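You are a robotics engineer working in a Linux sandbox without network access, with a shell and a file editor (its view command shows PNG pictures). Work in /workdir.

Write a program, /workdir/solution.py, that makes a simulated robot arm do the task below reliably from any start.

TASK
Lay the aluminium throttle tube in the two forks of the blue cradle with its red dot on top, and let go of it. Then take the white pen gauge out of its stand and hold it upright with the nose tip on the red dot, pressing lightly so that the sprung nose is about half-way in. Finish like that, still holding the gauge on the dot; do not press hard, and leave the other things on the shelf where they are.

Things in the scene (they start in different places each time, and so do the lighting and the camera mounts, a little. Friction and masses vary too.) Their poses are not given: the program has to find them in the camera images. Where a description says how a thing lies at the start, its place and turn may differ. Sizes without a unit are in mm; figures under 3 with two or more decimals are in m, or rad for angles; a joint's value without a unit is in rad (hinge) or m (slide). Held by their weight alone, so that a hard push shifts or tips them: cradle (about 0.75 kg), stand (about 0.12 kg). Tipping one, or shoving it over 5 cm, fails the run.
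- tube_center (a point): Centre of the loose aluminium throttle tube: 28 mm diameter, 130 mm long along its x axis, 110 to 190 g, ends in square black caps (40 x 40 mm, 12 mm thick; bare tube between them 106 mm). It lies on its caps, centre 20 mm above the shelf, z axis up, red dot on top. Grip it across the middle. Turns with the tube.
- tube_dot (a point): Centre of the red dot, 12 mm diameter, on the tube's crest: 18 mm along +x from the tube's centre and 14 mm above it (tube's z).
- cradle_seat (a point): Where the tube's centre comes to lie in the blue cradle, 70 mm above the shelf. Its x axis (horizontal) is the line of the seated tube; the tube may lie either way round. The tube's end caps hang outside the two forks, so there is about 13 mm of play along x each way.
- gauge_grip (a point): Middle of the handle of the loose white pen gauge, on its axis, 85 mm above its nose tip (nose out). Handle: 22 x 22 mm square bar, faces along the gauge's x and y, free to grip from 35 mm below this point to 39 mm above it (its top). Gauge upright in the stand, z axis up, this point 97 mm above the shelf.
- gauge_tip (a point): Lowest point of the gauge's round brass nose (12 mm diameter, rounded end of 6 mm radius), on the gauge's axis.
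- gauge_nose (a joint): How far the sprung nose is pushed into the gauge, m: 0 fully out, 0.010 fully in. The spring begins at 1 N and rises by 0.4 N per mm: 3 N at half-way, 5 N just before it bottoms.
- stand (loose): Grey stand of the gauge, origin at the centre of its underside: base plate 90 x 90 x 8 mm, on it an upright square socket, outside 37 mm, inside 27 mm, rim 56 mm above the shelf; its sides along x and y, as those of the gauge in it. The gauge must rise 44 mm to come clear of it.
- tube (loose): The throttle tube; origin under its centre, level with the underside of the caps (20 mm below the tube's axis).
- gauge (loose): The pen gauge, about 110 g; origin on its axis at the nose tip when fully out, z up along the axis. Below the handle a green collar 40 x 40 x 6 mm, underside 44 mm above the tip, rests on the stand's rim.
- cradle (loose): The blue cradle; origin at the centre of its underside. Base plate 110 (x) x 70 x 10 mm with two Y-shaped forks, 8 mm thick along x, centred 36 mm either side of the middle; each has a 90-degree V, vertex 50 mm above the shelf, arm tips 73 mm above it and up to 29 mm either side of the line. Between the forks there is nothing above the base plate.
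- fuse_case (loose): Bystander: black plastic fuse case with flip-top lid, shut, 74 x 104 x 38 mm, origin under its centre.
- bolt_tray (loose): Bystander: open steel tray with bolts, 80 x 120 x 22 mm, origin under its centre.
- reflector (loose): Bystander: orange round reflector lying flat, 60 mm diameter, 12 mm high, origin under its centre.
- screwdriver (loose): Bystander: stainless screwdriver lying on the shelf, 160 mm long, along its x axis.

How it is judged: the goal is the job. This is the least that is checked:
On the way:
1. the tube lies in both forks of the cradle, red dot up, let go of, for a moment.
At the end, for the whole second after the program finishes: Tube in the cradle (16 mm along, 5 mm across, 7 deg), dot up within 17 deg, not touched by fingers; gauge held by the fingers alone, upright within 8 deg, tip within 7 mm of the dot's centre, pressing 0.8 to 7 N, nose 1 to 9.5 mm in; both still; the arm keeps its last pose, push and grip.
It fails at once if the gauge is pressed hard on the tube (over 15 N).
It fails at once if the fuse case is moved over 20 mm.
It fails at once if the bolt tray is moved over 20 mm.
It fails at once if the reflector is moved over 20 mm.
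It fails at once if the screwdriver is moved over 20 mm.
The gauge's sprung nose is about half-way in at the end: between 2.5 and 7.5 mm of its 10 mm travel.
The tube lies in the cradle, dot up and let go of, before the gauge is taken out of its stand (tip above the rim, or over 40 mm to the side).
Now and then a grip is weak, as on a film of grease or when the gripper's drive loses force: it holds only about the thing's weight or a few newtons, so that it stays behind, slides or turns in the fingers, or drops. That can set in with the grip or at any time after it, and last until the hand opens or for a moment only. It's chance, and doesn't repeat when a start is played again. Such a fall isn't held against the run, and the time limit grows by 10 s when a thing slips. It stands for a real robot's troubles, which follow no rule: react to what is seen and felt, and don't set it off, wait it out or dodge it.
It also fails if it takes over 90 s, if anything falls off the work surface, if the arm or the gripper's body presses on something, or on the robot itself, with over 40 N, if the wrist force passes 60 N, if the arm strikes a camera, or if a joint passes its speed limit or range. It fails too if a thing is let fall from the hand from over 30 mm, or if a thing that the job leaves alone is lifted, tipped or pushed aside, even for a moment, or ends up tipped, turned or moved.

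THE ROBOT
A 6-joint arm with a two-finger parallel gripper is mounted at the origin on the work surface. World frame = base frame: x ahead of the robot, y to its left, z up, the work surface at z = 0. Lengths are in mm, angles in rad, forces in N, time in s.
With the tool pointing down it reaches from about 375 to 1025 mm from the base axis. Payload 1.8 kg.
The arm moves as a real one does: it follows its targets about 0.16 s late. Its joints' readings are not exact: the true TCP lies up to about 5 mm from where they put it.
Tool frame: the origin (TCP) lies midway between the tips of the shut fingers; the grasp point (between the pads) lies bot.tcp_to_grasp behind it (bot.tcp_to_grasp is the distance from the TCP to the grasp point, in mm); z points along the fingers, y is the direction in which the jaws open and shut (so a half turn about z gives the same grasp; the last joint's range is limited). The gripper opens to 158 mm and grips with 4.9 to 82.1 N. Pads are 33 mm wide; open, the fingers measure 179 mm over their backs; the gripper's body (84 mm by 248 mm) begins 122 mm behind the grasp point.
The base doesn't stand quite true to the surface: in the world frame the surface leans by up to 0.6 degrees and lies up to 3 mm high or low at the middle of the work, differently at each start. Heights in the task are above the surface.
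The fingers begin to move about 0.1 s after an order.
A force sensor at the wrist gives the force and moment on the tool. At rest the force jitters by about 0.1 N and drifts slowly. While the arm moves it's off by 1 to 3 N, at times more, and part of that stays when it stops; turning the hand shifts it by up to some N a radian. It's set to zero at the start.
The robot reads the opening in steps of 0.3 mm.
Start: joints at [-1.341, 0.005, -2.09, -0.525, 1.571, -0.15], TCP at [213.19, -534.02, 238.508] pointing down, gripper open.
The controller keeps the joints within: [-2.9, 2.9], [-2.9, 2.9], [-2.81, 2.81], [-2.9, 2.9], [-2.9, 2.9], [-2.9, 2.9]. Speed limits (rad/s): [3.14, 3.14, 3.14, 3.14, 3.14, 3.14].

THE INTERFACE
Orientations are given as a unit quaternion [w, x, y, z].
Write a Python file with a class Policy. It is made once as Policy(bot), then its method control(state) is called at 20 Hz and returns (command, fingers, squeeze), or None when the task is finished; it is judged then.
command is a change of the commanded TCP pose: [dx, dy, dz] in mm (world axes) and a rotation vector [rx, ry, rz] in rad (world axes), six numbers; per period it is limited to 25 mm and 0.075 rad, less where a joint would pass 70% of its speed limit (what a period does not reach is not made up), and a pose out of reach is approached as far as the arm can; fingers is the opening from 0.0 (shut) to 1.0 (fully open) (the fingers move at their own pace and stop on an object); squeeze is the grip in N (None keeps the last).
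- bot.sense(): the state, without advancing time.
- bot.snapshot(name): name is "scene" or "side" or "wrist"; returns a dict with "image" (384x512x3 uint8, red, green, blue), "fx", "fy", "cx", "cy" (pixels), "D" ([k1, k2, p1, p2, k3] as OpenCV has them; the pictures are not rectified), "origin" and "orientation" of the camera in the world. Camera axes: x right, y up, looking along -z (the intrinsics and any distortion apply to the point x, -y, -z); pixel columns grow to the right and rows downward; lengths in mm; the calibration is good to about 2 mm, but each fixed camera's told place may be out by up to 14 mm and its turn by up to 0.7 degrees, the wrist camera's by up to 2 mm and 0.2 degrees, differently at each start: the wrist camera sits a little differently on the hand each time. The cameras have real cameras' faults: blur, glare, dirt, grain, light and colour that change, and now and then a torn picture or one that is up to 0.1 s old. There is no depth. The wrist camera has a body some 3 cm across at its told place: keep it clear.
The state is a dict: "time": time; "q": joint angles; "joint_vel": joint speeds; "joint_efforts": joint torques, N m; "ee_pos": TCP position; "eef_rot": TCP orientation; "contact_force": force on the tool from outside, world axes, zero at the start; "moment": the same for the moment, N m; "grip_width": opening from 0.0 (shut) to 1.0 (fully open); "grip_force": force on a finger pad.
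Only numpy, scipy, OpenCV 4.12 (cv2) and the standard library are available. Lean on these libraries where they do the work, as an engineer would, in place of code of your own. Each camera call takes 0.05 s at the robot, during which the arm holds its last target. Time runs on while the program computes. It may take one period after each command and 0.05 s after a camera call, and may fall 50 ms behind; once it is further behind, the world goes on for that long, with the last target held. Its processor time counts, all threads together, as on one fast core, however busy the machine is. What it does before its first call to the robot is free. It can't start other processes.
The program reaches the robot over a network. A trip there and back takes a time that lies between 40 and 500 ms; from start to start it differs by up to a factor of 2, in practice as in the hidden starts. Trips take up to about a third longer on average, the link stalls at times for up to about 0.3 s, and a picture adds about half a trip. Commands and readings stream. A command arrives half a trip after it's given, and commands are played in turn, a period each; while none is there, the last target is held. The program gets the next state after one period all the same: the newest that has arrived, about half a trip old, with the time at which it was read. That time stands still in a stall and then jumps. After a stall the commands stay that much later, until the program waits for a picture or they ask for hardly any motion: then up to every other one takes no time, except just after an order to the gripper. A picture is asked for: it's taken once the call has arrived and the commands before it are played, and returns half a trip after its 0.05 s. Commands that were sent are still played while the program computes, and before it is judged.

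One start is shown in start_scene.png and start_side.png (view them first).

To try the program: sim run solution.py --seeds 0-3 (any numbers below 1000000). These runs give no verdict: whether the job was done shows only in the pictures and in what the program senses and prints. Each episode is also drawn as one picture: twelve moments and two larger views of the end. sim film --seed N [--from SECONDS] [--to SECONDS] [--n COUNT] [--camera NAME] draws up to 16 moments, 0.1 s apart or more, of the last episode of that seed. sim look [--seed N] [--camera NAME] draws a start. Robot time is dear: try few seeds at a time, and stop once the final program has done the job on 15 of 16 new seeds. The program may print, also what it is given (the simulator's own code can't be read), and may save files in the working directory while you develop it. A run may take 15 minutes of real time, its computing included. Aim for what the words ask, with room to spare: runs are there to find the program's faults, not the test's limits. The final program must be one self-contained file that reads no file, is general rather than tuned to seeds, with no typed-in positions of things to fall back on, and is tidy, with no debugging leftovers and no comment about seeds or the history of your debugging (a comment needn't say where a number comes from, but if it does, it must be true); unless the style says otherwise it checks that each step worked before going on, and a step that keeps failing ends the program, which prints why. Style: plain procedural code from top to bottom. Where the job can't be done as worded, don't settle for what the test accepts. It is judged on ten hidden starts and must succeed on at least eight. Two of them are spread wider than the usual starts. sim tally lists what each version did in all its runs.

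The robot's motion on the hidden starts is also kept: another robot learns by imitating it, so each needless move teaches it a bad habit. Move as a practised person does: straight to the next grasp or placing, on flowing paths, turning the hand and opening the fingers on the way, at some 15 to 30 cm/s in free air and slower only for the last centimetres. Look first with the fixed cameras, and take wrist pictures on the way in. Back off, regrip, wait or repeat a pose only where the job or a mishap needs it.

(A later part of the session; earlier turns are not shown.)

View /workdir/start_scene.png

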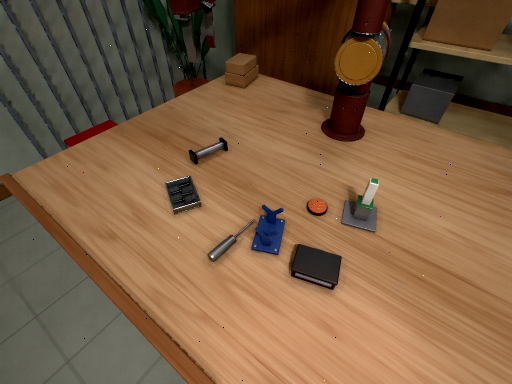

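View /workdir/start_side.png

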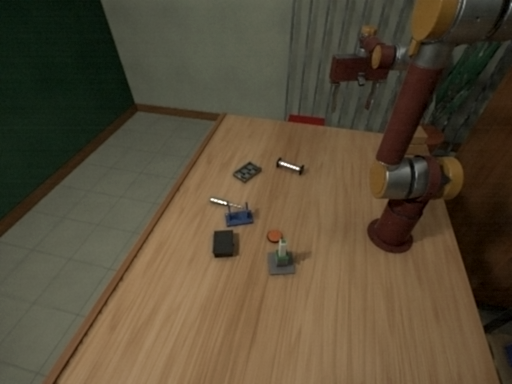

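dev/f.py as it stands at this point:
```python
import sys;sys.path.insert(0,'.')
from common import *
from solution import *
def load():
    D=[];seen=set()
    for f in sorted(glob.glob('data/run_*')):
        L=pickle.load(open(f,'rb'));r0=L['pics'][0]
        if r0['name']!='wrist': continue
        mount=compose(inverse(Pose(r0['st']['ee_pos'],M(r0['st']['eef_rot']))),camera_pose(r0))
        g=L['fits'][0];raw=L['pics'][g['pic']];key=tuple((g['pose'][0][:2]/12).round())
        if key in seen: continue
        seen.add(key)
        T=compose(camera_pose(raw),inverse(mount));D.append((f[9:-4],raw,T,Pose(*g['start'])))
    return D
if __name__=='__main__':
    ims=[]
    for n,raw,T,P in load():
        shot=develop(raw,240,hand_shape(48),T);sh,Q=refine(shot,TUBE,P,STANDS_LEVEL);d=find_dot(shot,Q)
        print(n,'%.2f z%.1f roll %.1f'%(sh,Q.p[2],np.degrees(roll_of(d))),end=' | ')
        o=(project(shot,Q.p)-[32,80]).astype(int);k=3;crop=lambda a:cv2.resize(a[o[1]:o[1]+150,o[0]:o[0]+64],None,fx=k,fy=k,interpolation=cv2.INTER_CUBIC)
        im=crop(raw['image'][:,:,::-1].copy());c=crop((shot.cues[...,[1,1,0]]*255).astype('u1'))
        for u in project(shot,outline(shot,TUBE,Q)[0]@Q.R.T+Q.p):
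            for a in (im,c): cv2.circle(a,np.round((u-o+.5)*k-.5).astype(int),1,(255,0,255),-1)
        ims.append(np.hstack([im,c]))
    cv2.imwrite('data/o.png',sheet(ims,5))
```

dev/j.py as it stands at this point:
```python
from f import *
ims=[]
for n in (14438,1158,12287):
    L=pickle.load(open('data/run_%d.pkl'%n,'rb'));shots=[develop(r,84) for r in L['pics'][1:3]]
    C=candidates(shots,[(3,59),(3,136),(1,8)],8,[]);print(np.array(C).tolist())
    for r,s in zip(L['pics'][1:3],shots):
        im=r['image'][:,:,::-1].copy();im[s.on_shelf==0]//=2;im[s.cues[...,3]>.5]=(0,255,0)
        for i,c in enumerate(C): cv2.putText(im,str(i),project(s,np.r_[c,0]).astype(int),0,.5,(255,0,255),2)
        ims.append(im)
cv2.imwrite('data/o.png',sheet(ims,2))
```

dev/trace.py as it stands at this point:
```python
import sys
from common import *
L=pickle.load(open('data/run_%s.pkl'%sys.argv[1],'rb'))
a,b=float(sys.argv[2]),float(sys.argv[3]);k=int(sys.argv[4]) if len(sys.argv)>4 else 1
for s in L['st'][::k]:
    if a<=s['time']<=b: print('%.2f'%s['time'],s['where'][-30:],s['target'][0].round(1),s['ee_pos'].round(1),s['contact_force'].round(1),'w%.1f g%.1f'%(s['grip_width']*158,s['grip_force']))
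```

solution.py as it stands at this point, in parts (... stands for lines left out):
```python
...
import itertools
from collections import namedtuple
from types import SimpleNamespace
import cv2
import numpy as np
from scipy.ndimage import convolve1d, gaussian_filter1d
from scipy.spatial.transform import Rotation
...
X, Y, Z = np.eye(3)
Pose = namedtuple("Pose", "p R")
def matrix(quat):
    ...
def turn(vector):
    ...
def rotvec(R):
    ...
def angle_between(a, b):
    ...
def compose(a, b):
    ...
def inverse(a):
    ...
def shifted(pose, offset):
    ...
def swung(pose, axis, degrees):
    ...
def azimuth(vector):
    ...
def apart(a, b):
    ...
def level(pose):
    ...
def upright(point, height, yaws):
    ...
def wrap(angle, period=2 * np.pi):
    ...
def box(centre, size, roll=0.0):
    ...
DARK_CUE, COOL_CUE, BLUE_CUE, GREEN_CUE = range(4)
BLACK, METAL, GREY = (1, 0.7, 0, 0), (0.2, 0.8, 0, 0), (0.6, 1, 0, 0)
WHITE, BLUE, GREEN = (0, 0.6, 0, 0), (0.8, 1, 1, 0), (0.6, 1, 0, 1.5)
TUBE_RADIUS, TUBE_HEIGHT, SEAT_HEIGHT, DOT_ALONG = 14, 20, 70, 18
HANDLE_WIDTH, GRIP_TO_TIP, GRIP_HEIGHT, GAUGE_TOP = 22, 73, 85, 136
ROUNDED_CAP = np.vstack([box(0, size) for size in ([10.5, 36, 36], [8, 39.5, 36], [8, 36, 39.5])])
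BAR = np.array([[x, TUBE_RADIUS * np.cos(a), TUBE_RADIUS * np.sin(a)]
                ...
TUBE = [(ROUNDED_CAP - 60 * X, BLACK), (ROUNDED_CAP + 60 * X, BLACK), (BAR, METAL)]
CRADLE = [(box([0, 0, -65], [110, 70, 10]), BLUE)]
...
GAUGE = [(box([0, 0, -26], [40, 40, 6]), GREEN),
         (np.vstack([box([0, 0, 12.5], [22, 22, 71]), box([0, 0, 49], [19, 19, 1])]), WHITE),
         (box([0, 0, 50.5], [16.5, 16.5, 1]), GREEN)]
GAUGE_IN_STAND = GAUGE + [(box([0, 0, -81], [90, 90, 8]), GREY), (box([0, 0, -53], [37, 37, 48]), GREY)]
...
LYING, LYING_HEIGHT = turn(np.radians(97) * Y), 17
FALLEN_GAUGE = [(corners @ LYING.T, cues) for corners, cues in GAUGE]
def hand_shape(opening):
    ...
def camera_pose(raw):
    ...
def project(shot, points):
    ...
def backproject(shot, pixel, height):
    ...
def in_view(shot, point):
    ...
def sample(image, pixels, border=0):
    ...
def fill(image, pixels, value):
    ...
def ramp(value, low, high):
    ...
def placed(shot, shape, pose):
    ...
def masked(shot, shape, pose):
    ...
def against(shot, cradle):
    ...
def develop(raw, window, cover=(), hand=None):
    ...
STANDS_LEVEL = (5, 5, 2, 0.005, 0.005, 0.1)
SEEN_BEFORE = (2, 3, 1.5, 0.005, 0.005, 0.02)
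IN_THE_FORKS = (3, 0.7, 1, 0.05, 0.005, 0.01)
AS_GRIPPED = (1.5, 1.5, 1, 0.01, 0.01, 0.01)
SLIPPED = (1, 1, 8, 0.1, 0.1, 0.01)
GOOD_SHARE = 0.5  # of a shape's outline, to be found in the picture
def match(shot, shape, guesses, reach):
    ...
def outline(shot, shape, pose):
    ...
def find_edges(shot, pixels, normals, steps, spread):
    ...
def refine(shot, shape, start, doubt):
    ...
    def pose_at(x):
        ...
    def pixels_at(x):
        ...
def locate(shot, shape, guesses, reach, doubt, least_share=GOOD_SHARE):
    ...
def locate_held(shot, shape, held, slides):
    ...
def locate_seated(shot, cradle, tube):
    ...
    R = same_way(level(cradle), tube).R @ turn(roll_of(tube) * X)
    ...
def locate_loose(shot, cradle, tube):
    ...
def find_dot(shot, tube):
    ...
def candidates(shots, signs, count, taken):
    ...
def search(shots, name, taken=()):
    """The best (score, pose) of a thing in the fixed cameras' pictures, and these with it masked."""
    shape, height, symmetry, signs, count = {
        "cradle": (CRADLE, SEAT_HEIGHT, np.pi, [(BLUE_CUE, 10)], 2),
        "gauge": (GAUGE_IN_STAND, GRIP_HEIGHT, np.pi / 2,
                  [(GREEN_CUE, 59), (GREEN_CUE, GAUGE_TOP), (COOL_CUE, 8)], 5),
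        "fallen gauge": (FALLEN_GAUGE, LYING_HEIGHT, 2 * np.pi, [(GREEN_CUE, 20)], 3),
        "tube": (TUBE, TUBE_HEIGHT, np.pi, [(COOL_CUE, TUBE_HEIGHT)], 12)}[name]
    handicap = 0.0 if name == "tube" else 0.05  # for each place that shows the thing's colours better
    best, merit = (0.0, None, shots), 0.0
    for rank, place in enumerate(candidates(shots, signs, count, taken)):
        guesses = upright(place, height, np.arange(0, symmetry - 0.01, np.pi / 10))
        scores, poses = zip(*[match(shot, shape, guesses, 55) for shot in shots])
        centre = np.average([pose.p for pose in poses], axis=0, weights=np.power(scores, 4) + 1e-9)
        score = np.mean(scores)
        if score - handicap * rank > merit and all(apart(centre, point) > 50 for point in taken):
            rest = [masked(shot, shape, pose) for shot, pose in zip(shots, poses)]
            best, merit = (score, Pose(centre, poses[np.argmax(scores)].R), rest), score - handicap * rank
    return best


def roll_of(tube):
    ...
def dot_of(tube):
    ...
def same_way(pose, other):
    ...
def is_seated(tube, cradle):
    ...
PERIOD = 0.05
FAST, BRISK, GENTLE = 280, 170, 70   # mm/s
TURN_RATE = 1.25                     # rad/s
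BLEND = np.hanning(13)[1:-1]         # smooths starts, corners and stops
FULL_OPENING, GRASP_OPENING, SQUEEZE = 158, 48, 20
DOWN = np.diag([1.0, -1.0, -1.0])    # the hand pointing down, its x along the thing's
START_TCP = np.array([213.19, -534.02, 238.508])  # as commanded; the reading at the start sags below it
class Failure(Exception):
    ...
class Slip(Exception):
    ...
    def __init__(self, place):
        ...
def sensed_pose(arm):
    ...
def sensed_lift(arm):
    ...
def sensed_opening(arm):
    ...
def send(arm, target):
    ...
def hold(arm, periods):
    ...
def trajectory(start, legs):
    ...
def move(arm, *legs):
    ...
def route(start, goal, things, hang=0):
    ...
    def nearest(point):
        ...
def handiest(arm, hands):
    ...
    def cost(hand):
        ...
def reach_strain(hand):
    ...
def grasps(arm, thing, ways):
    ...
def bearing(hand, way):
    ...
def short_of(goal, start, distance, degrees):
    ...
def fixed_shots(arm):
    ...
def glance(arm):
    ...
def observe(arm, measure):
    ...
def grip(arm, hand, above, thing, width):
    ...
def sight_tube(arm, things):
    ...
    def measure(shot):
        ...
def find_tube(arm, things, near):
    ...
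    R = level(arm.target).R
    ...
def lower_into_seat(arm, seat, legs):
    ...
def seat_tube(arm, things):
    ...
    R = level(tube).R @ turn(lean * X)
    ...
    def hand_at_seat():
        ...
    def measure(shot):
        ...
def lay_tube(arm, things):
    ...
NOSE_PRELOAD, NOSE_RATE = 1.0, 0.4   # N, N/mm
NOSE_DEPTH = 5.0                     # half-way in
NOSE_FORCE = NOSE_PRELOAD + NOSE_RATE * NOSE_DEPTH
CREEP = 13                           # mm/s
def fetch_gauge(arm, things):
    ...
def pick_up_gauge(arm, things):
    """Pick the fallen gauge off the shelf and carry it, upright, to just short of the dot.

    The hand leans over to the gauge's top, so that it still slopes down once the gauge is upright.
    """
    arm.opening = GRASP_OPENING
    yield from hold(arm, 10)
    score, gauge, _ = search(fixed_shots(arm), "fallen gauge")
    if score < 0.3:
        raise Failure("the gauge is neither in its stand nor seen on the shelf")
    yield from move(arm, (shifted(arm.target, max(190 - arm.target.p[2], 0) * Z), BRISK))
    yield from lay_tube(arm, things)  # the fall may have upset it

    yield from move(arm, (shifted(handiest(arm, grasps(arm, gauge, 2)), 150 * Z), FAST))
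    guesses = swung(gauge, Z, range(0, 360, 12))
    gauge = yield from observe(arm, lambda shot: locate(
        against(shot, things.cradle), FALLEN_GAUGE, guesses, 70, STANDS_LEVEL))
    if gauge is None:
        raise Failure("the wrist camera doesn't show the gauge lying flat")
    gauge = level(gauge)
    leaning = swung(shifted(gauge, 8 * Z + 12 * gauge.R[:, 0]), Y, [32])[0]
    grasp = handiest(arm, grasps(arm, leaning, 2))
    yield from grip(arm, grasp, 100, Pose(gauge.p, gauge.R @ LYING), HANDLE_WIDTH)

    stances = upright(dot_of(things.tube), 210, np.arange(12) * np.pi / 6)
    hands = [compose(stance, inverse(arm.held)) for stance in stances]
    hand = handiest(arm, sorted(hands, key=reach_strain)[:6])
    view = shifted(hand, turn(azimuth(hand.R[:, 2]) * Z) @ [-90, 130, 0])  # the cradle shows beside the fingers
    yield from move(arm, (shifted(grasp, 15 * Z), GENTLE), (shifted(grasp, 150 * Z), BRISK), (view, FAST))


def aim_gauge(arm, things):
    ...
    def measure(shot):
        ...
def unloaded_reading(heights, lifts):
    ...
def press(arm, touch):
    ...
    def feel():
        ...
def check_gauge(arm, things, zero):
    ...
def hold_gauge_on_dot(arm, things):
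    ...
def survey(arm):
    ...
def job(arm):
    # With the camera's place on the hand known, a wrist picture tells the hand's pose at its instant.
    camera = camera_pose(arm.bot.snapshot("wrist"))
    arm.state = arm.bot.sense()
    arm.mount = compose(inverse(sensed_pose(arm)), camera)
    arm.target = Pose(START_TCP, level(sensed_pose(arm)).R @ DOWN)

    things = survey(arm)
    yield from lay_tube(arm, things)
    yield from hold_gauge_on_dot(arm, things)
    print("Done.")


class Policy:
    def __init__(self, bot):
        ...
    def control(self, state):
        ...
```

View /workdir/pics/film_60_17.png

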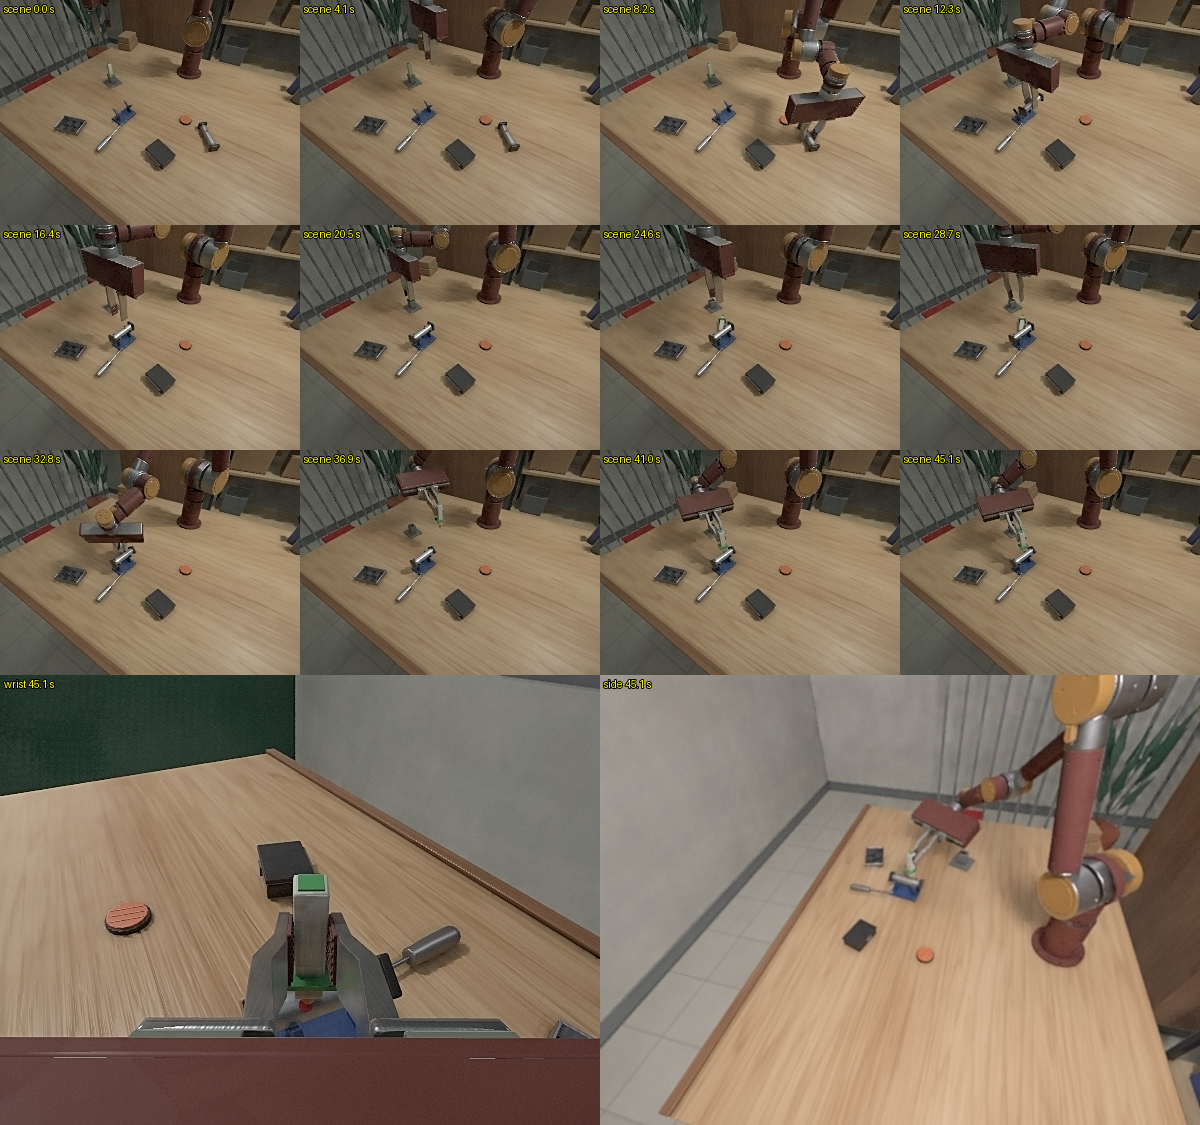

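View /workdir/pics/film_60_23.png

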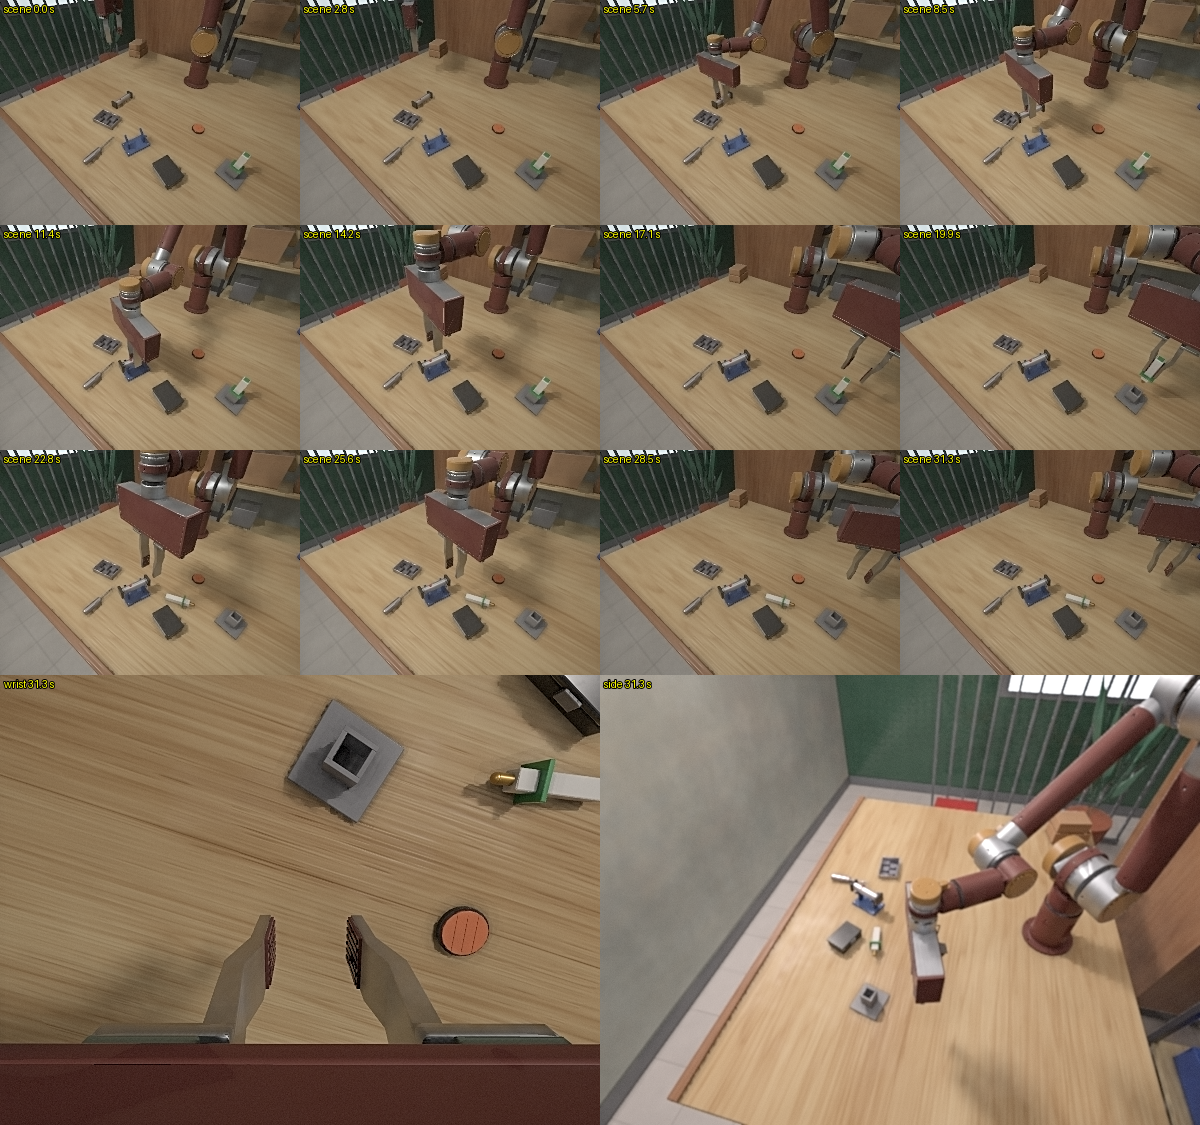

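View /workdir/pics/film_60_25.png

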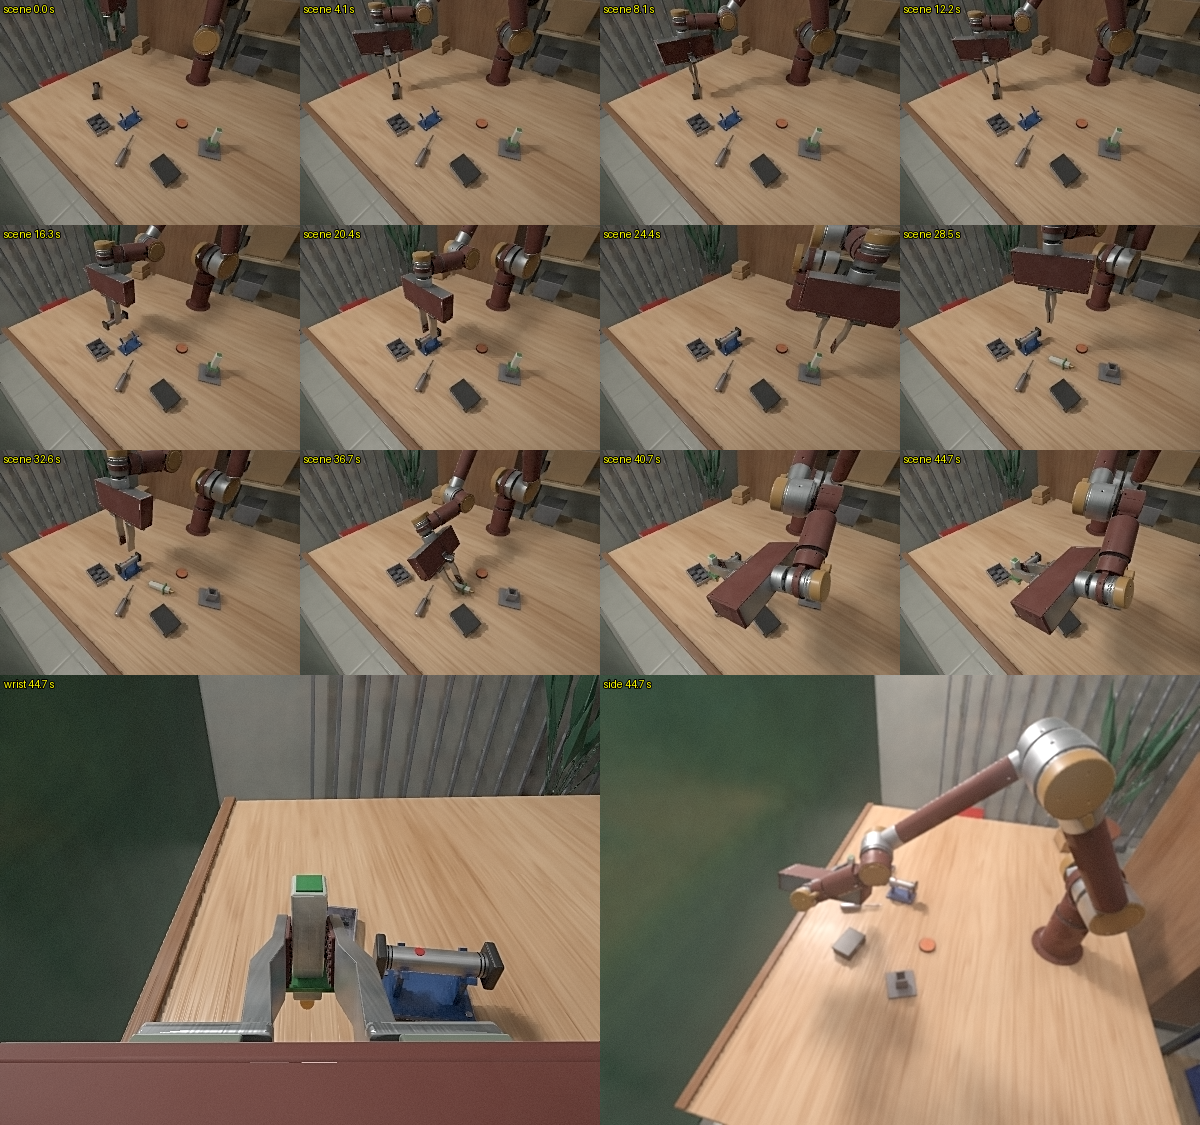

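```bash
cd /workdir/dev && cat > j.py <<'E'
from f import *
import solution as S
ims=[]
def fits(L,n): return [g for g in L['fits'] if g['name']==n]
for n in (13721,13719,13720,10183,8013,8012):
    L=pickle.load(open(f'data/run_{n}.pkl','rb'))
    raws=[p for p in L['pics'] if p['name']!='wrist'][-2:]
    shots=[develop(r,84) for r in raws]
    c=candidates(shots,[(GREEN_CUE,20)],3,[]);sc,P,_=search(shots,'fallen gauge');print(n,c,sc,P.p,fits(L,'FALLEN')[-1]['pose'][0])
    if n==13721:
        for r,s in zip(raws,shots): ims+= [r['image'][:,:,::-1],(s.cues[...,[2,3,1]].clip(0,1)*255).astype('u1')]
    if n in(13719,13720):
        g=fits(L,'CRADLE')[-1];r=L['pics'][g['pic']];r0=L['pics'][0]
        mount=compose(inverse(Pose(r0['st']['ee_pos'],M(r0['st']['eef_rot']))),camera_pose(r0))
        s=develop(r,240,hand_shape(22),compose(camera_pose(r),inverse(mount)))
        im=r['image'][:,:,::-1].copy();cu=(s.cues[...,[2,0,1]].clip(0,1)*255*(1-g['hidden'][...,None])).astype('u1')
        C=Pose(*fits(L,'CRADLE')[1]['pose'])
        for sh in (CRADLE,TUBE):
          for u in project(s,outline(s,sh,C)[0]@C.R.T+C.p): cv2.circle(im,np.round(u).astype(int),0,(255,0,255),-1)
        ims+=[im,cu]
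cv2.imwrite('data/o.png',sheet(ims,4))
E
python3 j.py; cd ..; python3 dev/trace.py 13720 29.5 34 3
```

View /workdir/data/o.png

```text
13721 [array([426., 382.]), array([414., 298.]), array([348., -56.])] 0.33539561927318573 [412.79 385.46  17.  ] [485.16 357.66  17.  ]
13719 [array([576., 106.]), array([ 600., -500.]), array([ 582., -344.])] 0.5376862287521362 [582.62  75.98  17.  ] [581.58  81.45  16.91]
13720 [array([ 462., -224.]), array([ 618., -170.])] 0.5132373571395874 [ 456.6  -232.39   17.  ] [ 478.84 -205.56   16.96]
10183 [array([ 462., -224.]), array([ 624., -170.])] 0.5084695816040039 [ 456.53 -232.41   17.  ] [ 479.01 -205.21   17.12]
8013 [array([516., 178.]), array([654., 214.]), array([ 528., -278.])] 0.5875838845968246 [532.25 155.22  17.  ] [512.33 147.4   17.03]
8012 [array([ 456., -230.]), array([ 624., -170.]), array([ 546., -188.])] 0.5204652398824692 [ 478.51 -226.74   17.  ] [ 479.16 -212.72   17.08]
29.57 on_dot/pick_up_gauge/grip/move [ 479.3 -213.9  138. ] [ 456.6 -232.6  155.5] [-0.3 -0.4 -0. ] w48.0 g0.0
29.62 on_dot/pick_up_gauge/grip/move [ 496.2 -200.1  124.9] [ 456.5 -232.6  155.5] [-0.4 -0.4  0.1] w48.0 g0.0
29.87 on_dot/pick_up_gauge/grip/move [ 512.1 -187.   111.6] [ 456.4 -232.7  155.5] [-0.1 -0.2  0.4] w48.0 g0.0
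29.98 on_dot/pick_up_gauge/grip/move [ 520.2 -179.8   95.8] [ 456.5 -233.6  155.1] [-2.8 -1.   0.4] w48.0 g0.0
30.15 on_dot/pick_up_gauge/grip/move [ 515.5 -182.1   76.2] [ 467.3 -225.8  147.7] [-1.  -1.3  1. ] w48.0 g0.0
30.32 on_dot/pick_up_gauge/grip/move [ 504.6 -189.    54.8] [ 484.7 -211.9  134.4] [-0.6 -0.3  0.2] w48.0 g0.0
30.47 on_dot/pick_up_gauge/grip/move [ 494.5 -195.5   35.5] [ 501.8 -197.8  120.8] [-0.5 -0.4  1.3] w48.0 g0.0
30.58 on_dot/pick_up_gauge/grip/move [ 487.6 -199.9   22.4] [ 513.6 -187.9  109.5] [ 1.1 -0.2  0.7] w48.0 g0.0
30.73 on_dot/pick_up_gauge/grip/move [ 484.5 -201.9   16.6] [ 520.1 -181.4   93.4] [0.5 1.2 0.4] w48.0 g0.0
30.90 on_dot/pick_up_gauge/grip/move [ 483.8 -202.4   15.2] [ 513.7 -184.8   71.3] [ 0.1 -2.  -0.1] w48.0 g0.0
31.02 on_dot/pick_up_gauge/grip/hold [ 483.8 -202.4   15.2] [ 507.7 -186.7   55.6] [0.  0.1 0.1] w48.0 g0.0
31.21 on_dot/pick_up_gauge/grip/hold [ 483.8 -202.4   15.2] [ 495.1 -194.2   32.3] [-0.6 -0.5  0.1] w48.0 g0.4
31.36 on_dot/pick_up_gauge/grip/hold [ 483.8 -202.4   15.2] [ 489.5 -199.    21.8] [-0.6 -1.2  0.1] w48.0 g0.4
31.51 on_dot/pick_up_gauge/grip/hold [ 483.8 -202.4   15.2] [ 485.6 -200.7   16.6] [-0.3 -0.5  0.4] w48.0 g0.1
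31.61 on_dot/pick_up_gauge/grip/hold [ 483.8 -202.4   15.2] [ 484.9 -201.5   15.8] [-0.5 -0.7  0.3] w43.2 g0.0
31.73 auge_on_dot/pick_up_gauge/move [ 483.8 -202.4   15.2] [ 484.5 -201.9   15.6] [-0.7 -0.3  0.7] w22.0 g20.0
31.95 auge_on_dot/pick_up_gauge/move [ 483.8 -202.4   16.8] [ 484.4 -202.3   15.6] [-0.3 -0.1  1.6] w22.0 g20.0
32.08 auge_on_dot/pick_up_gauge/move [ 483.8 -202.4   23.7] [ 484.4 -202.4   15.5] [-0.2 -0.1  2.2] w22.0 g20.0
32.27 auge_on_dot/pick_up_gauge/move [ 483.8 -202.4   39.2] [ 484.3 -202.5   15.5] [-0.1  0.3  3. ] w22.0 g20.0
32.41 auge_on_dot/pick_up_gauge/move [ 483.8 -202.4   61.9] [ 484.3 -202.5   15.5] [-0.1  0.4  3. ] w22.0 g20.0
32.53 auge_on_dot/pick_up_gauge/move [ 483.8 -202.4   87.3] [ 484.3 -202.5   15.5] [ 0.4 -0.1  1.7] w22.0 g20.0
32.67 auge_on_dot/pick_up_gauge/move [ 483.8 -202.4  112.8] [ 480.8 -201.3   19. ] [-0.8  0.1 -2.3] w22.0 g20.0
32.83 auge_on_dot/pick_up_gauge/move [ 483.6 -202.2  137.9] [ 479.5 -200.9   36.1] [-0.9 -0.4 -2.4] w22.0 g20.0
32.94 auge_on_dot/pick_up_gauge/move [ 481.2 -200.4  158.4] [ 481.3 -201.8   53.2] [-0.6 -0.8 -0.8] w22.0 g20.0
33.07 auge_on_dot/pick_up_gauge/move [ 474.4 -195.3  169.8] [ 481.5 -201.8   73.5] [-0.7 -0.3 -1.1] w22.0 g20.0
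33.31 auge_on_dot/pick_up_gauge/move [ 465.1 -188.3  175.8] [ 481.3 -201.8  113. ] [-0.3 -0.5 -0.6] w22.0 g20.0
33.44 auge_on_dot/pick_up_gauge/move [ 455.4 -181.   181.3] [ 481.3 -202.1  135.3] [ 0.2 -1.1 -0.4] w22.0 g20.0
33.56 auge_on_dot/pick_up_gauge/move [ 445.8 -173.8  186.8] [ 481.5 -200.7  152.5] [ 0.7  0.4 -1. ] w22.0 g20.0
33.77 auge_on_dot/pick_up_gauge/move [ 436.2 -166.5  192.3] [ 471.  -193.9  170.4] [-0.5  0.  -1.2] w22.0 g20.0
33.86 auge_on_dot/pick_up_gauge/move [ 426.5 -159.3  197.7] [ 464.9 -190.1  174.6] [ 0.4  0.1 -0.6] w22.0 g20.0
33.96 auge_on_dot/pick_up_gauge/move [ 416.9 -152.   203.2] [ 457.7 -186.4  178.3] [-0.6 -1.2 -0.4] w22.0 g20.0
```

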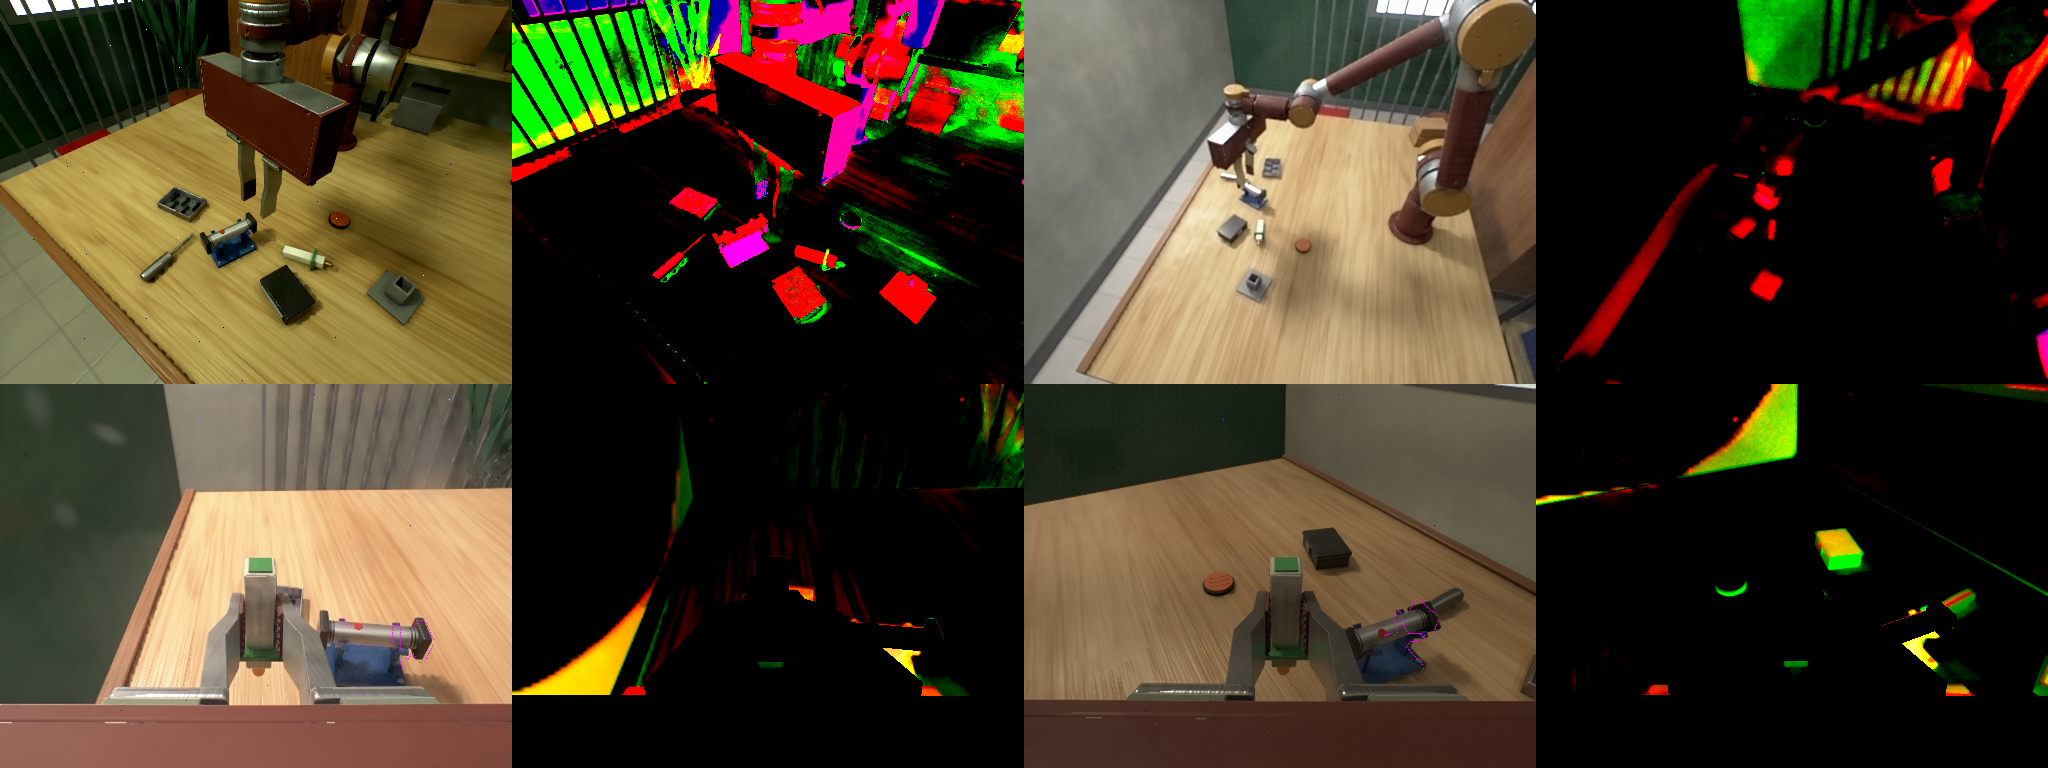

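```bash
cd /workdir && python3 - <<'E'
s=open('solution.py').read()
def rep(a,b):
    global s
    assert s.count(a)==1,a
    s=s.replace(a,b)
rep('''[-90, 130, 0])  # the cradle shows beside the fingers''','''[-170, 150, 0])  # the cradle shows past the fingers''')
rep("[(GREEN_CUE, 20)], 3)","[(GREEN_CUE, 20), (COOL_CUE, 20)], 6)")
rep('''    print("Done.")''','''    if abs(roll_of(things.tube)) > np.radians(17):
        raise Failure("the tube has turned, and its dot is no longer on top")
    print("Done.")''')
rep("    score, gauge, _ = search(fixed_shots(arm), \"fallen gauge\")","    score, gauge, _ = search(fixed_shots(arm), \"fallen gauge\")")
open('solution.py','w').write(s)
E
cd dev; sed -i 's/\[(GREEN_CUE,20)\],3/[(GREEN_CUE,20),(COOL_CUE,20)],6/' j.py; python3 j.py; python3 i.py
```

```text
13721 [array([570., 196.]), array([690., 220.]), array([480., 382.]), array([606.,  46.]), array([ 624., -146.]), array([798., -80.])] 0.5056618750095367 [570.65 170.97  17.  ] [485.16 357.66  17.  ]
13719 [array([576., 100.]), array([ 618., -518.]), array([642., 148.])] 0.5364140570163727 [582.52  75.84  17.  ] [581.58  81.45  16.91]
13720 [array([ 468., -224.]), array([ 606., -164.]), array([702., 148.]), array([ 504., -152.]), array([ 792., -296.]), array([666.,  76.])] 0.4835954010486603 [ 481.74 -214.78   17.  ] [ 478.84 -205.56   16.96]
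10183 [array([ 468., -224.]), array([ 612., -164.]), array([702., 148.]), array([ 504., -152.]), array([666.,  76.]), array([ 792., -284.])] 0.48171281814575195 [ 481.78 -214.74   17.  ] [ 479.01 -205.21   17.12]
8013 [array([516., 166.]), array([666., 208.]), array([ 672., -200.]), array([696., -26.]), array([594., 148.]), array([ 726., -296.])] 0.5939027518033981 [532.12 155.12  17.  ] [512.33 147.4   17.03]
8012 [array([ 462., -230.]), array([ 606., -164.]), array([ 528., -182.]), array([696., 142.]), array([ 786., -284.]), array([ 510., -104.])] 0.5439777374267578 [ 475.84 -226.92   17.  ] [ 479.16 -212.72   17.08]
p0_0_1122 1.7s  #0/2 | 0.79 (0.00) #0/4 | 0.77 (0.65) #2/10 | 0.67 (0.48)
p0_1_1125 1.6s  #0/2 | 0.83 (0.00) #0/3 | 0.80 (0.58) #2/11 | 0.64 (0.51)
p0_9_1481 1.4s  #0/2 | 0.78 (0.00) #0/2 | 0.80 (0.67) #1/10 | 0.76 (0.46)
p0_9_1483 1.6s  #0/2 | 0.81 (0.00) #0/3 | 0.81 (0.00) #2/12 | 0.68 (0.45)
p0_9_1486 1.5s  #0/2 | 0.79 (0.00) #0/3 | 0.69 (0.56) #2/12 | 0.66 (0.50)
p0_9_1487 1.3s  #0/2 | 0.81 (0.00) #0/5 | 0.76 (0.60) #3/9 | 0.62 (0.44)
p0_9_1846 1.4s  #0/2 | 0.75 (0.00) #0/2 | 0.75 (0.65) #2/12 | 0.62 (0.46)
p0_9_1901 1.4s  #0/2 | 0.85 (0.00) #0/3 | 0.87 (0.23) #2/11 | 0.75 (0.46)
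p0_9_1904 1.6s  #0/2 | 0.79 (0.00) #0/5 | 0.64 (0.63) #2/12 | 0.78 (0.46)
p0_9_1907 1.5s  #0/2 | 0.81 (0.00) #0/5 | 0.80 (0.28) #2/11 | 0.66 (0.49)
p0_9_2223 1.1s  #0/2 | 0.81 (0.00) #0/2 | 0.82 (0.65) #2/9 | 0.64 (0.48)
p0_9_2257 1.6s  #0/2 | 0.79 (0.00) #0/5 | 0.76 (0.58) #2/12 | 0.73 (0.47)
p0_9_2289 1.5s  #0/2 | 0.69 (0.00) #0/3 | 0.79 (0.00) #2/12 | 0.72 (0.52)
p0_9_2339 1.6s  #0/2 | 0.86 (0.00) #0/2 | 0.84 (0.00) #2/12 | 0.74 (0.43)
p0_9_2618 1.6s  #0/2 | 0.79 (0.00) #0/5 | 0.78 (0.60) #2/12 | 0.71 (0.45)
p0_9_2630 1.4s  #0/2 | 0.75 (0.00) #0/3 | 0.75 (0.59) #2/10 | 0.71 (0.49)
10183 1.2s  #0/2 | 0.78 (0.00) e 9 #0/1 | 0.82 (0.63) e 9 #2/10 | 0.74 (0.48) e 5
11254 1.6s  #0/2 | 0.82 (0.00) e 3 #0/5 | 0.80 (0.62) e 5 #2/12 | 0.69 (0.44) e 2
11255 1.5s  #0/2 | 0.78 (0.00) e 6 #0/2 | 0.83 (0.00) e 4 #2/12 | 0.70 (0.49) e 9
1158 1.3s  #0/2 | 0.76 (0.00) e 6 #0/2 | 0.69 (0.52) e 3 #2/10 | 0.70 (0.46) e 6
12287 1.3s  #0/2 | 0.80 (0.00) e 6 #0/5 | 0.76 (0.53) e 8 #3/9 | 0.62 (0.44) e 5
12290 1.2s  #0/2 | 0.75 (0.00) e 8 #0/2 | 0.75 (0.61) e 9 #2/12 | 0.62 (0.45) e 9
12291 1.5s  #0/2 | 0.80 (0.00) e13 #0/3 | 0.65 (0.61) e18 #2/12 | 0.78 (0.46) e12
12292 1.6s  #0/2 | 0.85 (0.00) e 6 #0/3 | 0.87 (0.23) e10 #2/11 | 0.75 (0.46) e 2
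1269 1.4s  #0/2 | 0.79 (0.00) e 8 #0/5 | 0.76 (0.55) e11 #2/12 | 0.68 (0.54) e 9
13719 1.4s  #0/2 | 0.76 (0.00) e 3 #0/2 | 0.81 (0.00) e 2 #3/12 | 0.65 (0.44) e10
13720 1.2s  #0/2 | 0.78 (0.00) e 9 #0/1 | 0.82 (0.63) e 9 #2/10 | 0.74 (0.48) e 5
13721 1.7s  #0/2 | 0.82 (0.00) e 3 #0/5 | 0.80 (0.62) e 5 #2/12 | 0.69 (0.44) e 2
1418 1.7s  #0/2 | 0.83 (0.00) e 5 #0/3 | 0.83 (0.00) e14 #2/12 | 0.75 (0.50) e 8
14230 1.3s  #0/2 | 0.81 (0.00) e13 #0/2 | 0.80 (0.68) e14 #2/9 | 0.67 (0.47) e18
14438 1.3s  #0/2 | 0.82 (0.00) e11 #0/3 | 0.82 (0.64) e12 #2/9 | 0.66 (0.49) e14
14527 1.8s  #0/2 | 0.78 (0.00) e12 #0/5 | 0.75 (0.59) e13 #2/12 | 0.75 (0.44) e 7
14998 1.3s  #0/2 | 0.69 (0.00) e10 #0/3 | 0.79 (0.00) e10 #2/12 | 0.72 (0.50) e12
1820 1.1s  #0/2 | 0.80 (0.00) e 9 #0/2 | 0.81 (0.00) e 8 #1/8 | 0.78 (0.46) e 8
21386 1.1s  #0/2 | 0.79 (0.00) e20 #0/2 | 0.80 (0.00) e17 #1/10 | 0.76 (0.45) e25
21387 1.3s  #0/2 | 0.81 (0.00) e10 #0/3 | 0.82 (0.00) e 9 #2/12 | 0.68 (0.44) e 7
23117 1.4s  #0/2 | 0.85 (0.00) e 6 #0/3 | 0.87 (0.23) e10 #2/11 | 0.75 (0.46) e 4
23118 1.3s  #0/2 | 0.80 (0.00) e13 #0/3 | 0.65 (0.61) e18 #2/12 | 0.78 (0.46) e12
25466 1.7s  #0/2 | 0.78 (0.00) e12 #0/5 | 0.75 (0.59) e13 #2/12 | 0.75 (0.44) e 8
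25467 1.2s  #0/2 | 0.81 (0.00) e13 #0/2 | 0.80 (0.68) e16 #2/9 | 0.67 (0.47) e17
25468 1.3s  #0/2 | 0.86 (0.00) e 3 #0/2 | 0.83 (0.55) e 7 #2/12 | 0.74 (0.43) e 1
25470 1.4s  #0/2 | 0.75 (0.00) e 8 #0/2 | 0.75 (0.61) e 8 #2/12 | 0.62 (0.45) e 9
27005 1.5s  #0/2 | 0.79 (0.00) e 9 #0/5 | 0.80 (0.54) e13 #2/12 | 0.67 (0.44) e 9
27008 1.2s  #0/2 | 0.75 (0.00) #0/3 | 0.75 (0.59) #2/10 | 0.71 (0.49) e13
31294 1.1s  #0/2 | 0.75 (0.00) e 6 #0/3 | 0.75 (0.59) e11 #2/10 | 0.71 (0.49) e10
31297 1.4s  #0/2 | 0.62 (0.00) #0/3 | 0.81 (0.35) #2/12 | 0.61 (0.50) e216
31298 1.0s  #0/2 | 0.78 (0.00) e 9 #0/1 | 0.82 (0.63) e 9 #2/10 | 0.74 (0.48) e 5
31299 1.5s  #0/2 | 0.78 (0.00) e15 #0/5 | 0.76 (0.67) e26 #2/12 | 0.73 (0.50) e20
7997 1.2s  #0/2 | 0.82 (0.00) e11 #0/3 | 0.80 (0.57) e10 #2/12 | 0.65 (0.51) e10
7998 0.9s  #0/2 | 0.79 (0.00) e20 #0/2 | 0.80 (0.00) e17 #1/10 | 0.76 (0.45) e25
8001 1.4s  #0/2 | 0.81 (0.00) e10 #0/3 | 0.82 (0.00) e 8 #2/12 | 0.68 (0.44) e 7
8002 1.4s  #0/2 | 0.78 (0.00) e 8 #0/4 | 0.70 (0.56) e 3 #2/12 | 0.66 (0.51) e14
8012 0.9s  #0/2 | 0.78 (0.00) e 9 #0/1 | 0.82 (0.63) e 9 #2/10 | 0.74 (0.48) e 5
8013 1.3s  #0/2 | 0.62 (0.00) e17 #0/3 | 0.81 (0.35) e17 #2/12 | 0.61 (0.50) e27
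```

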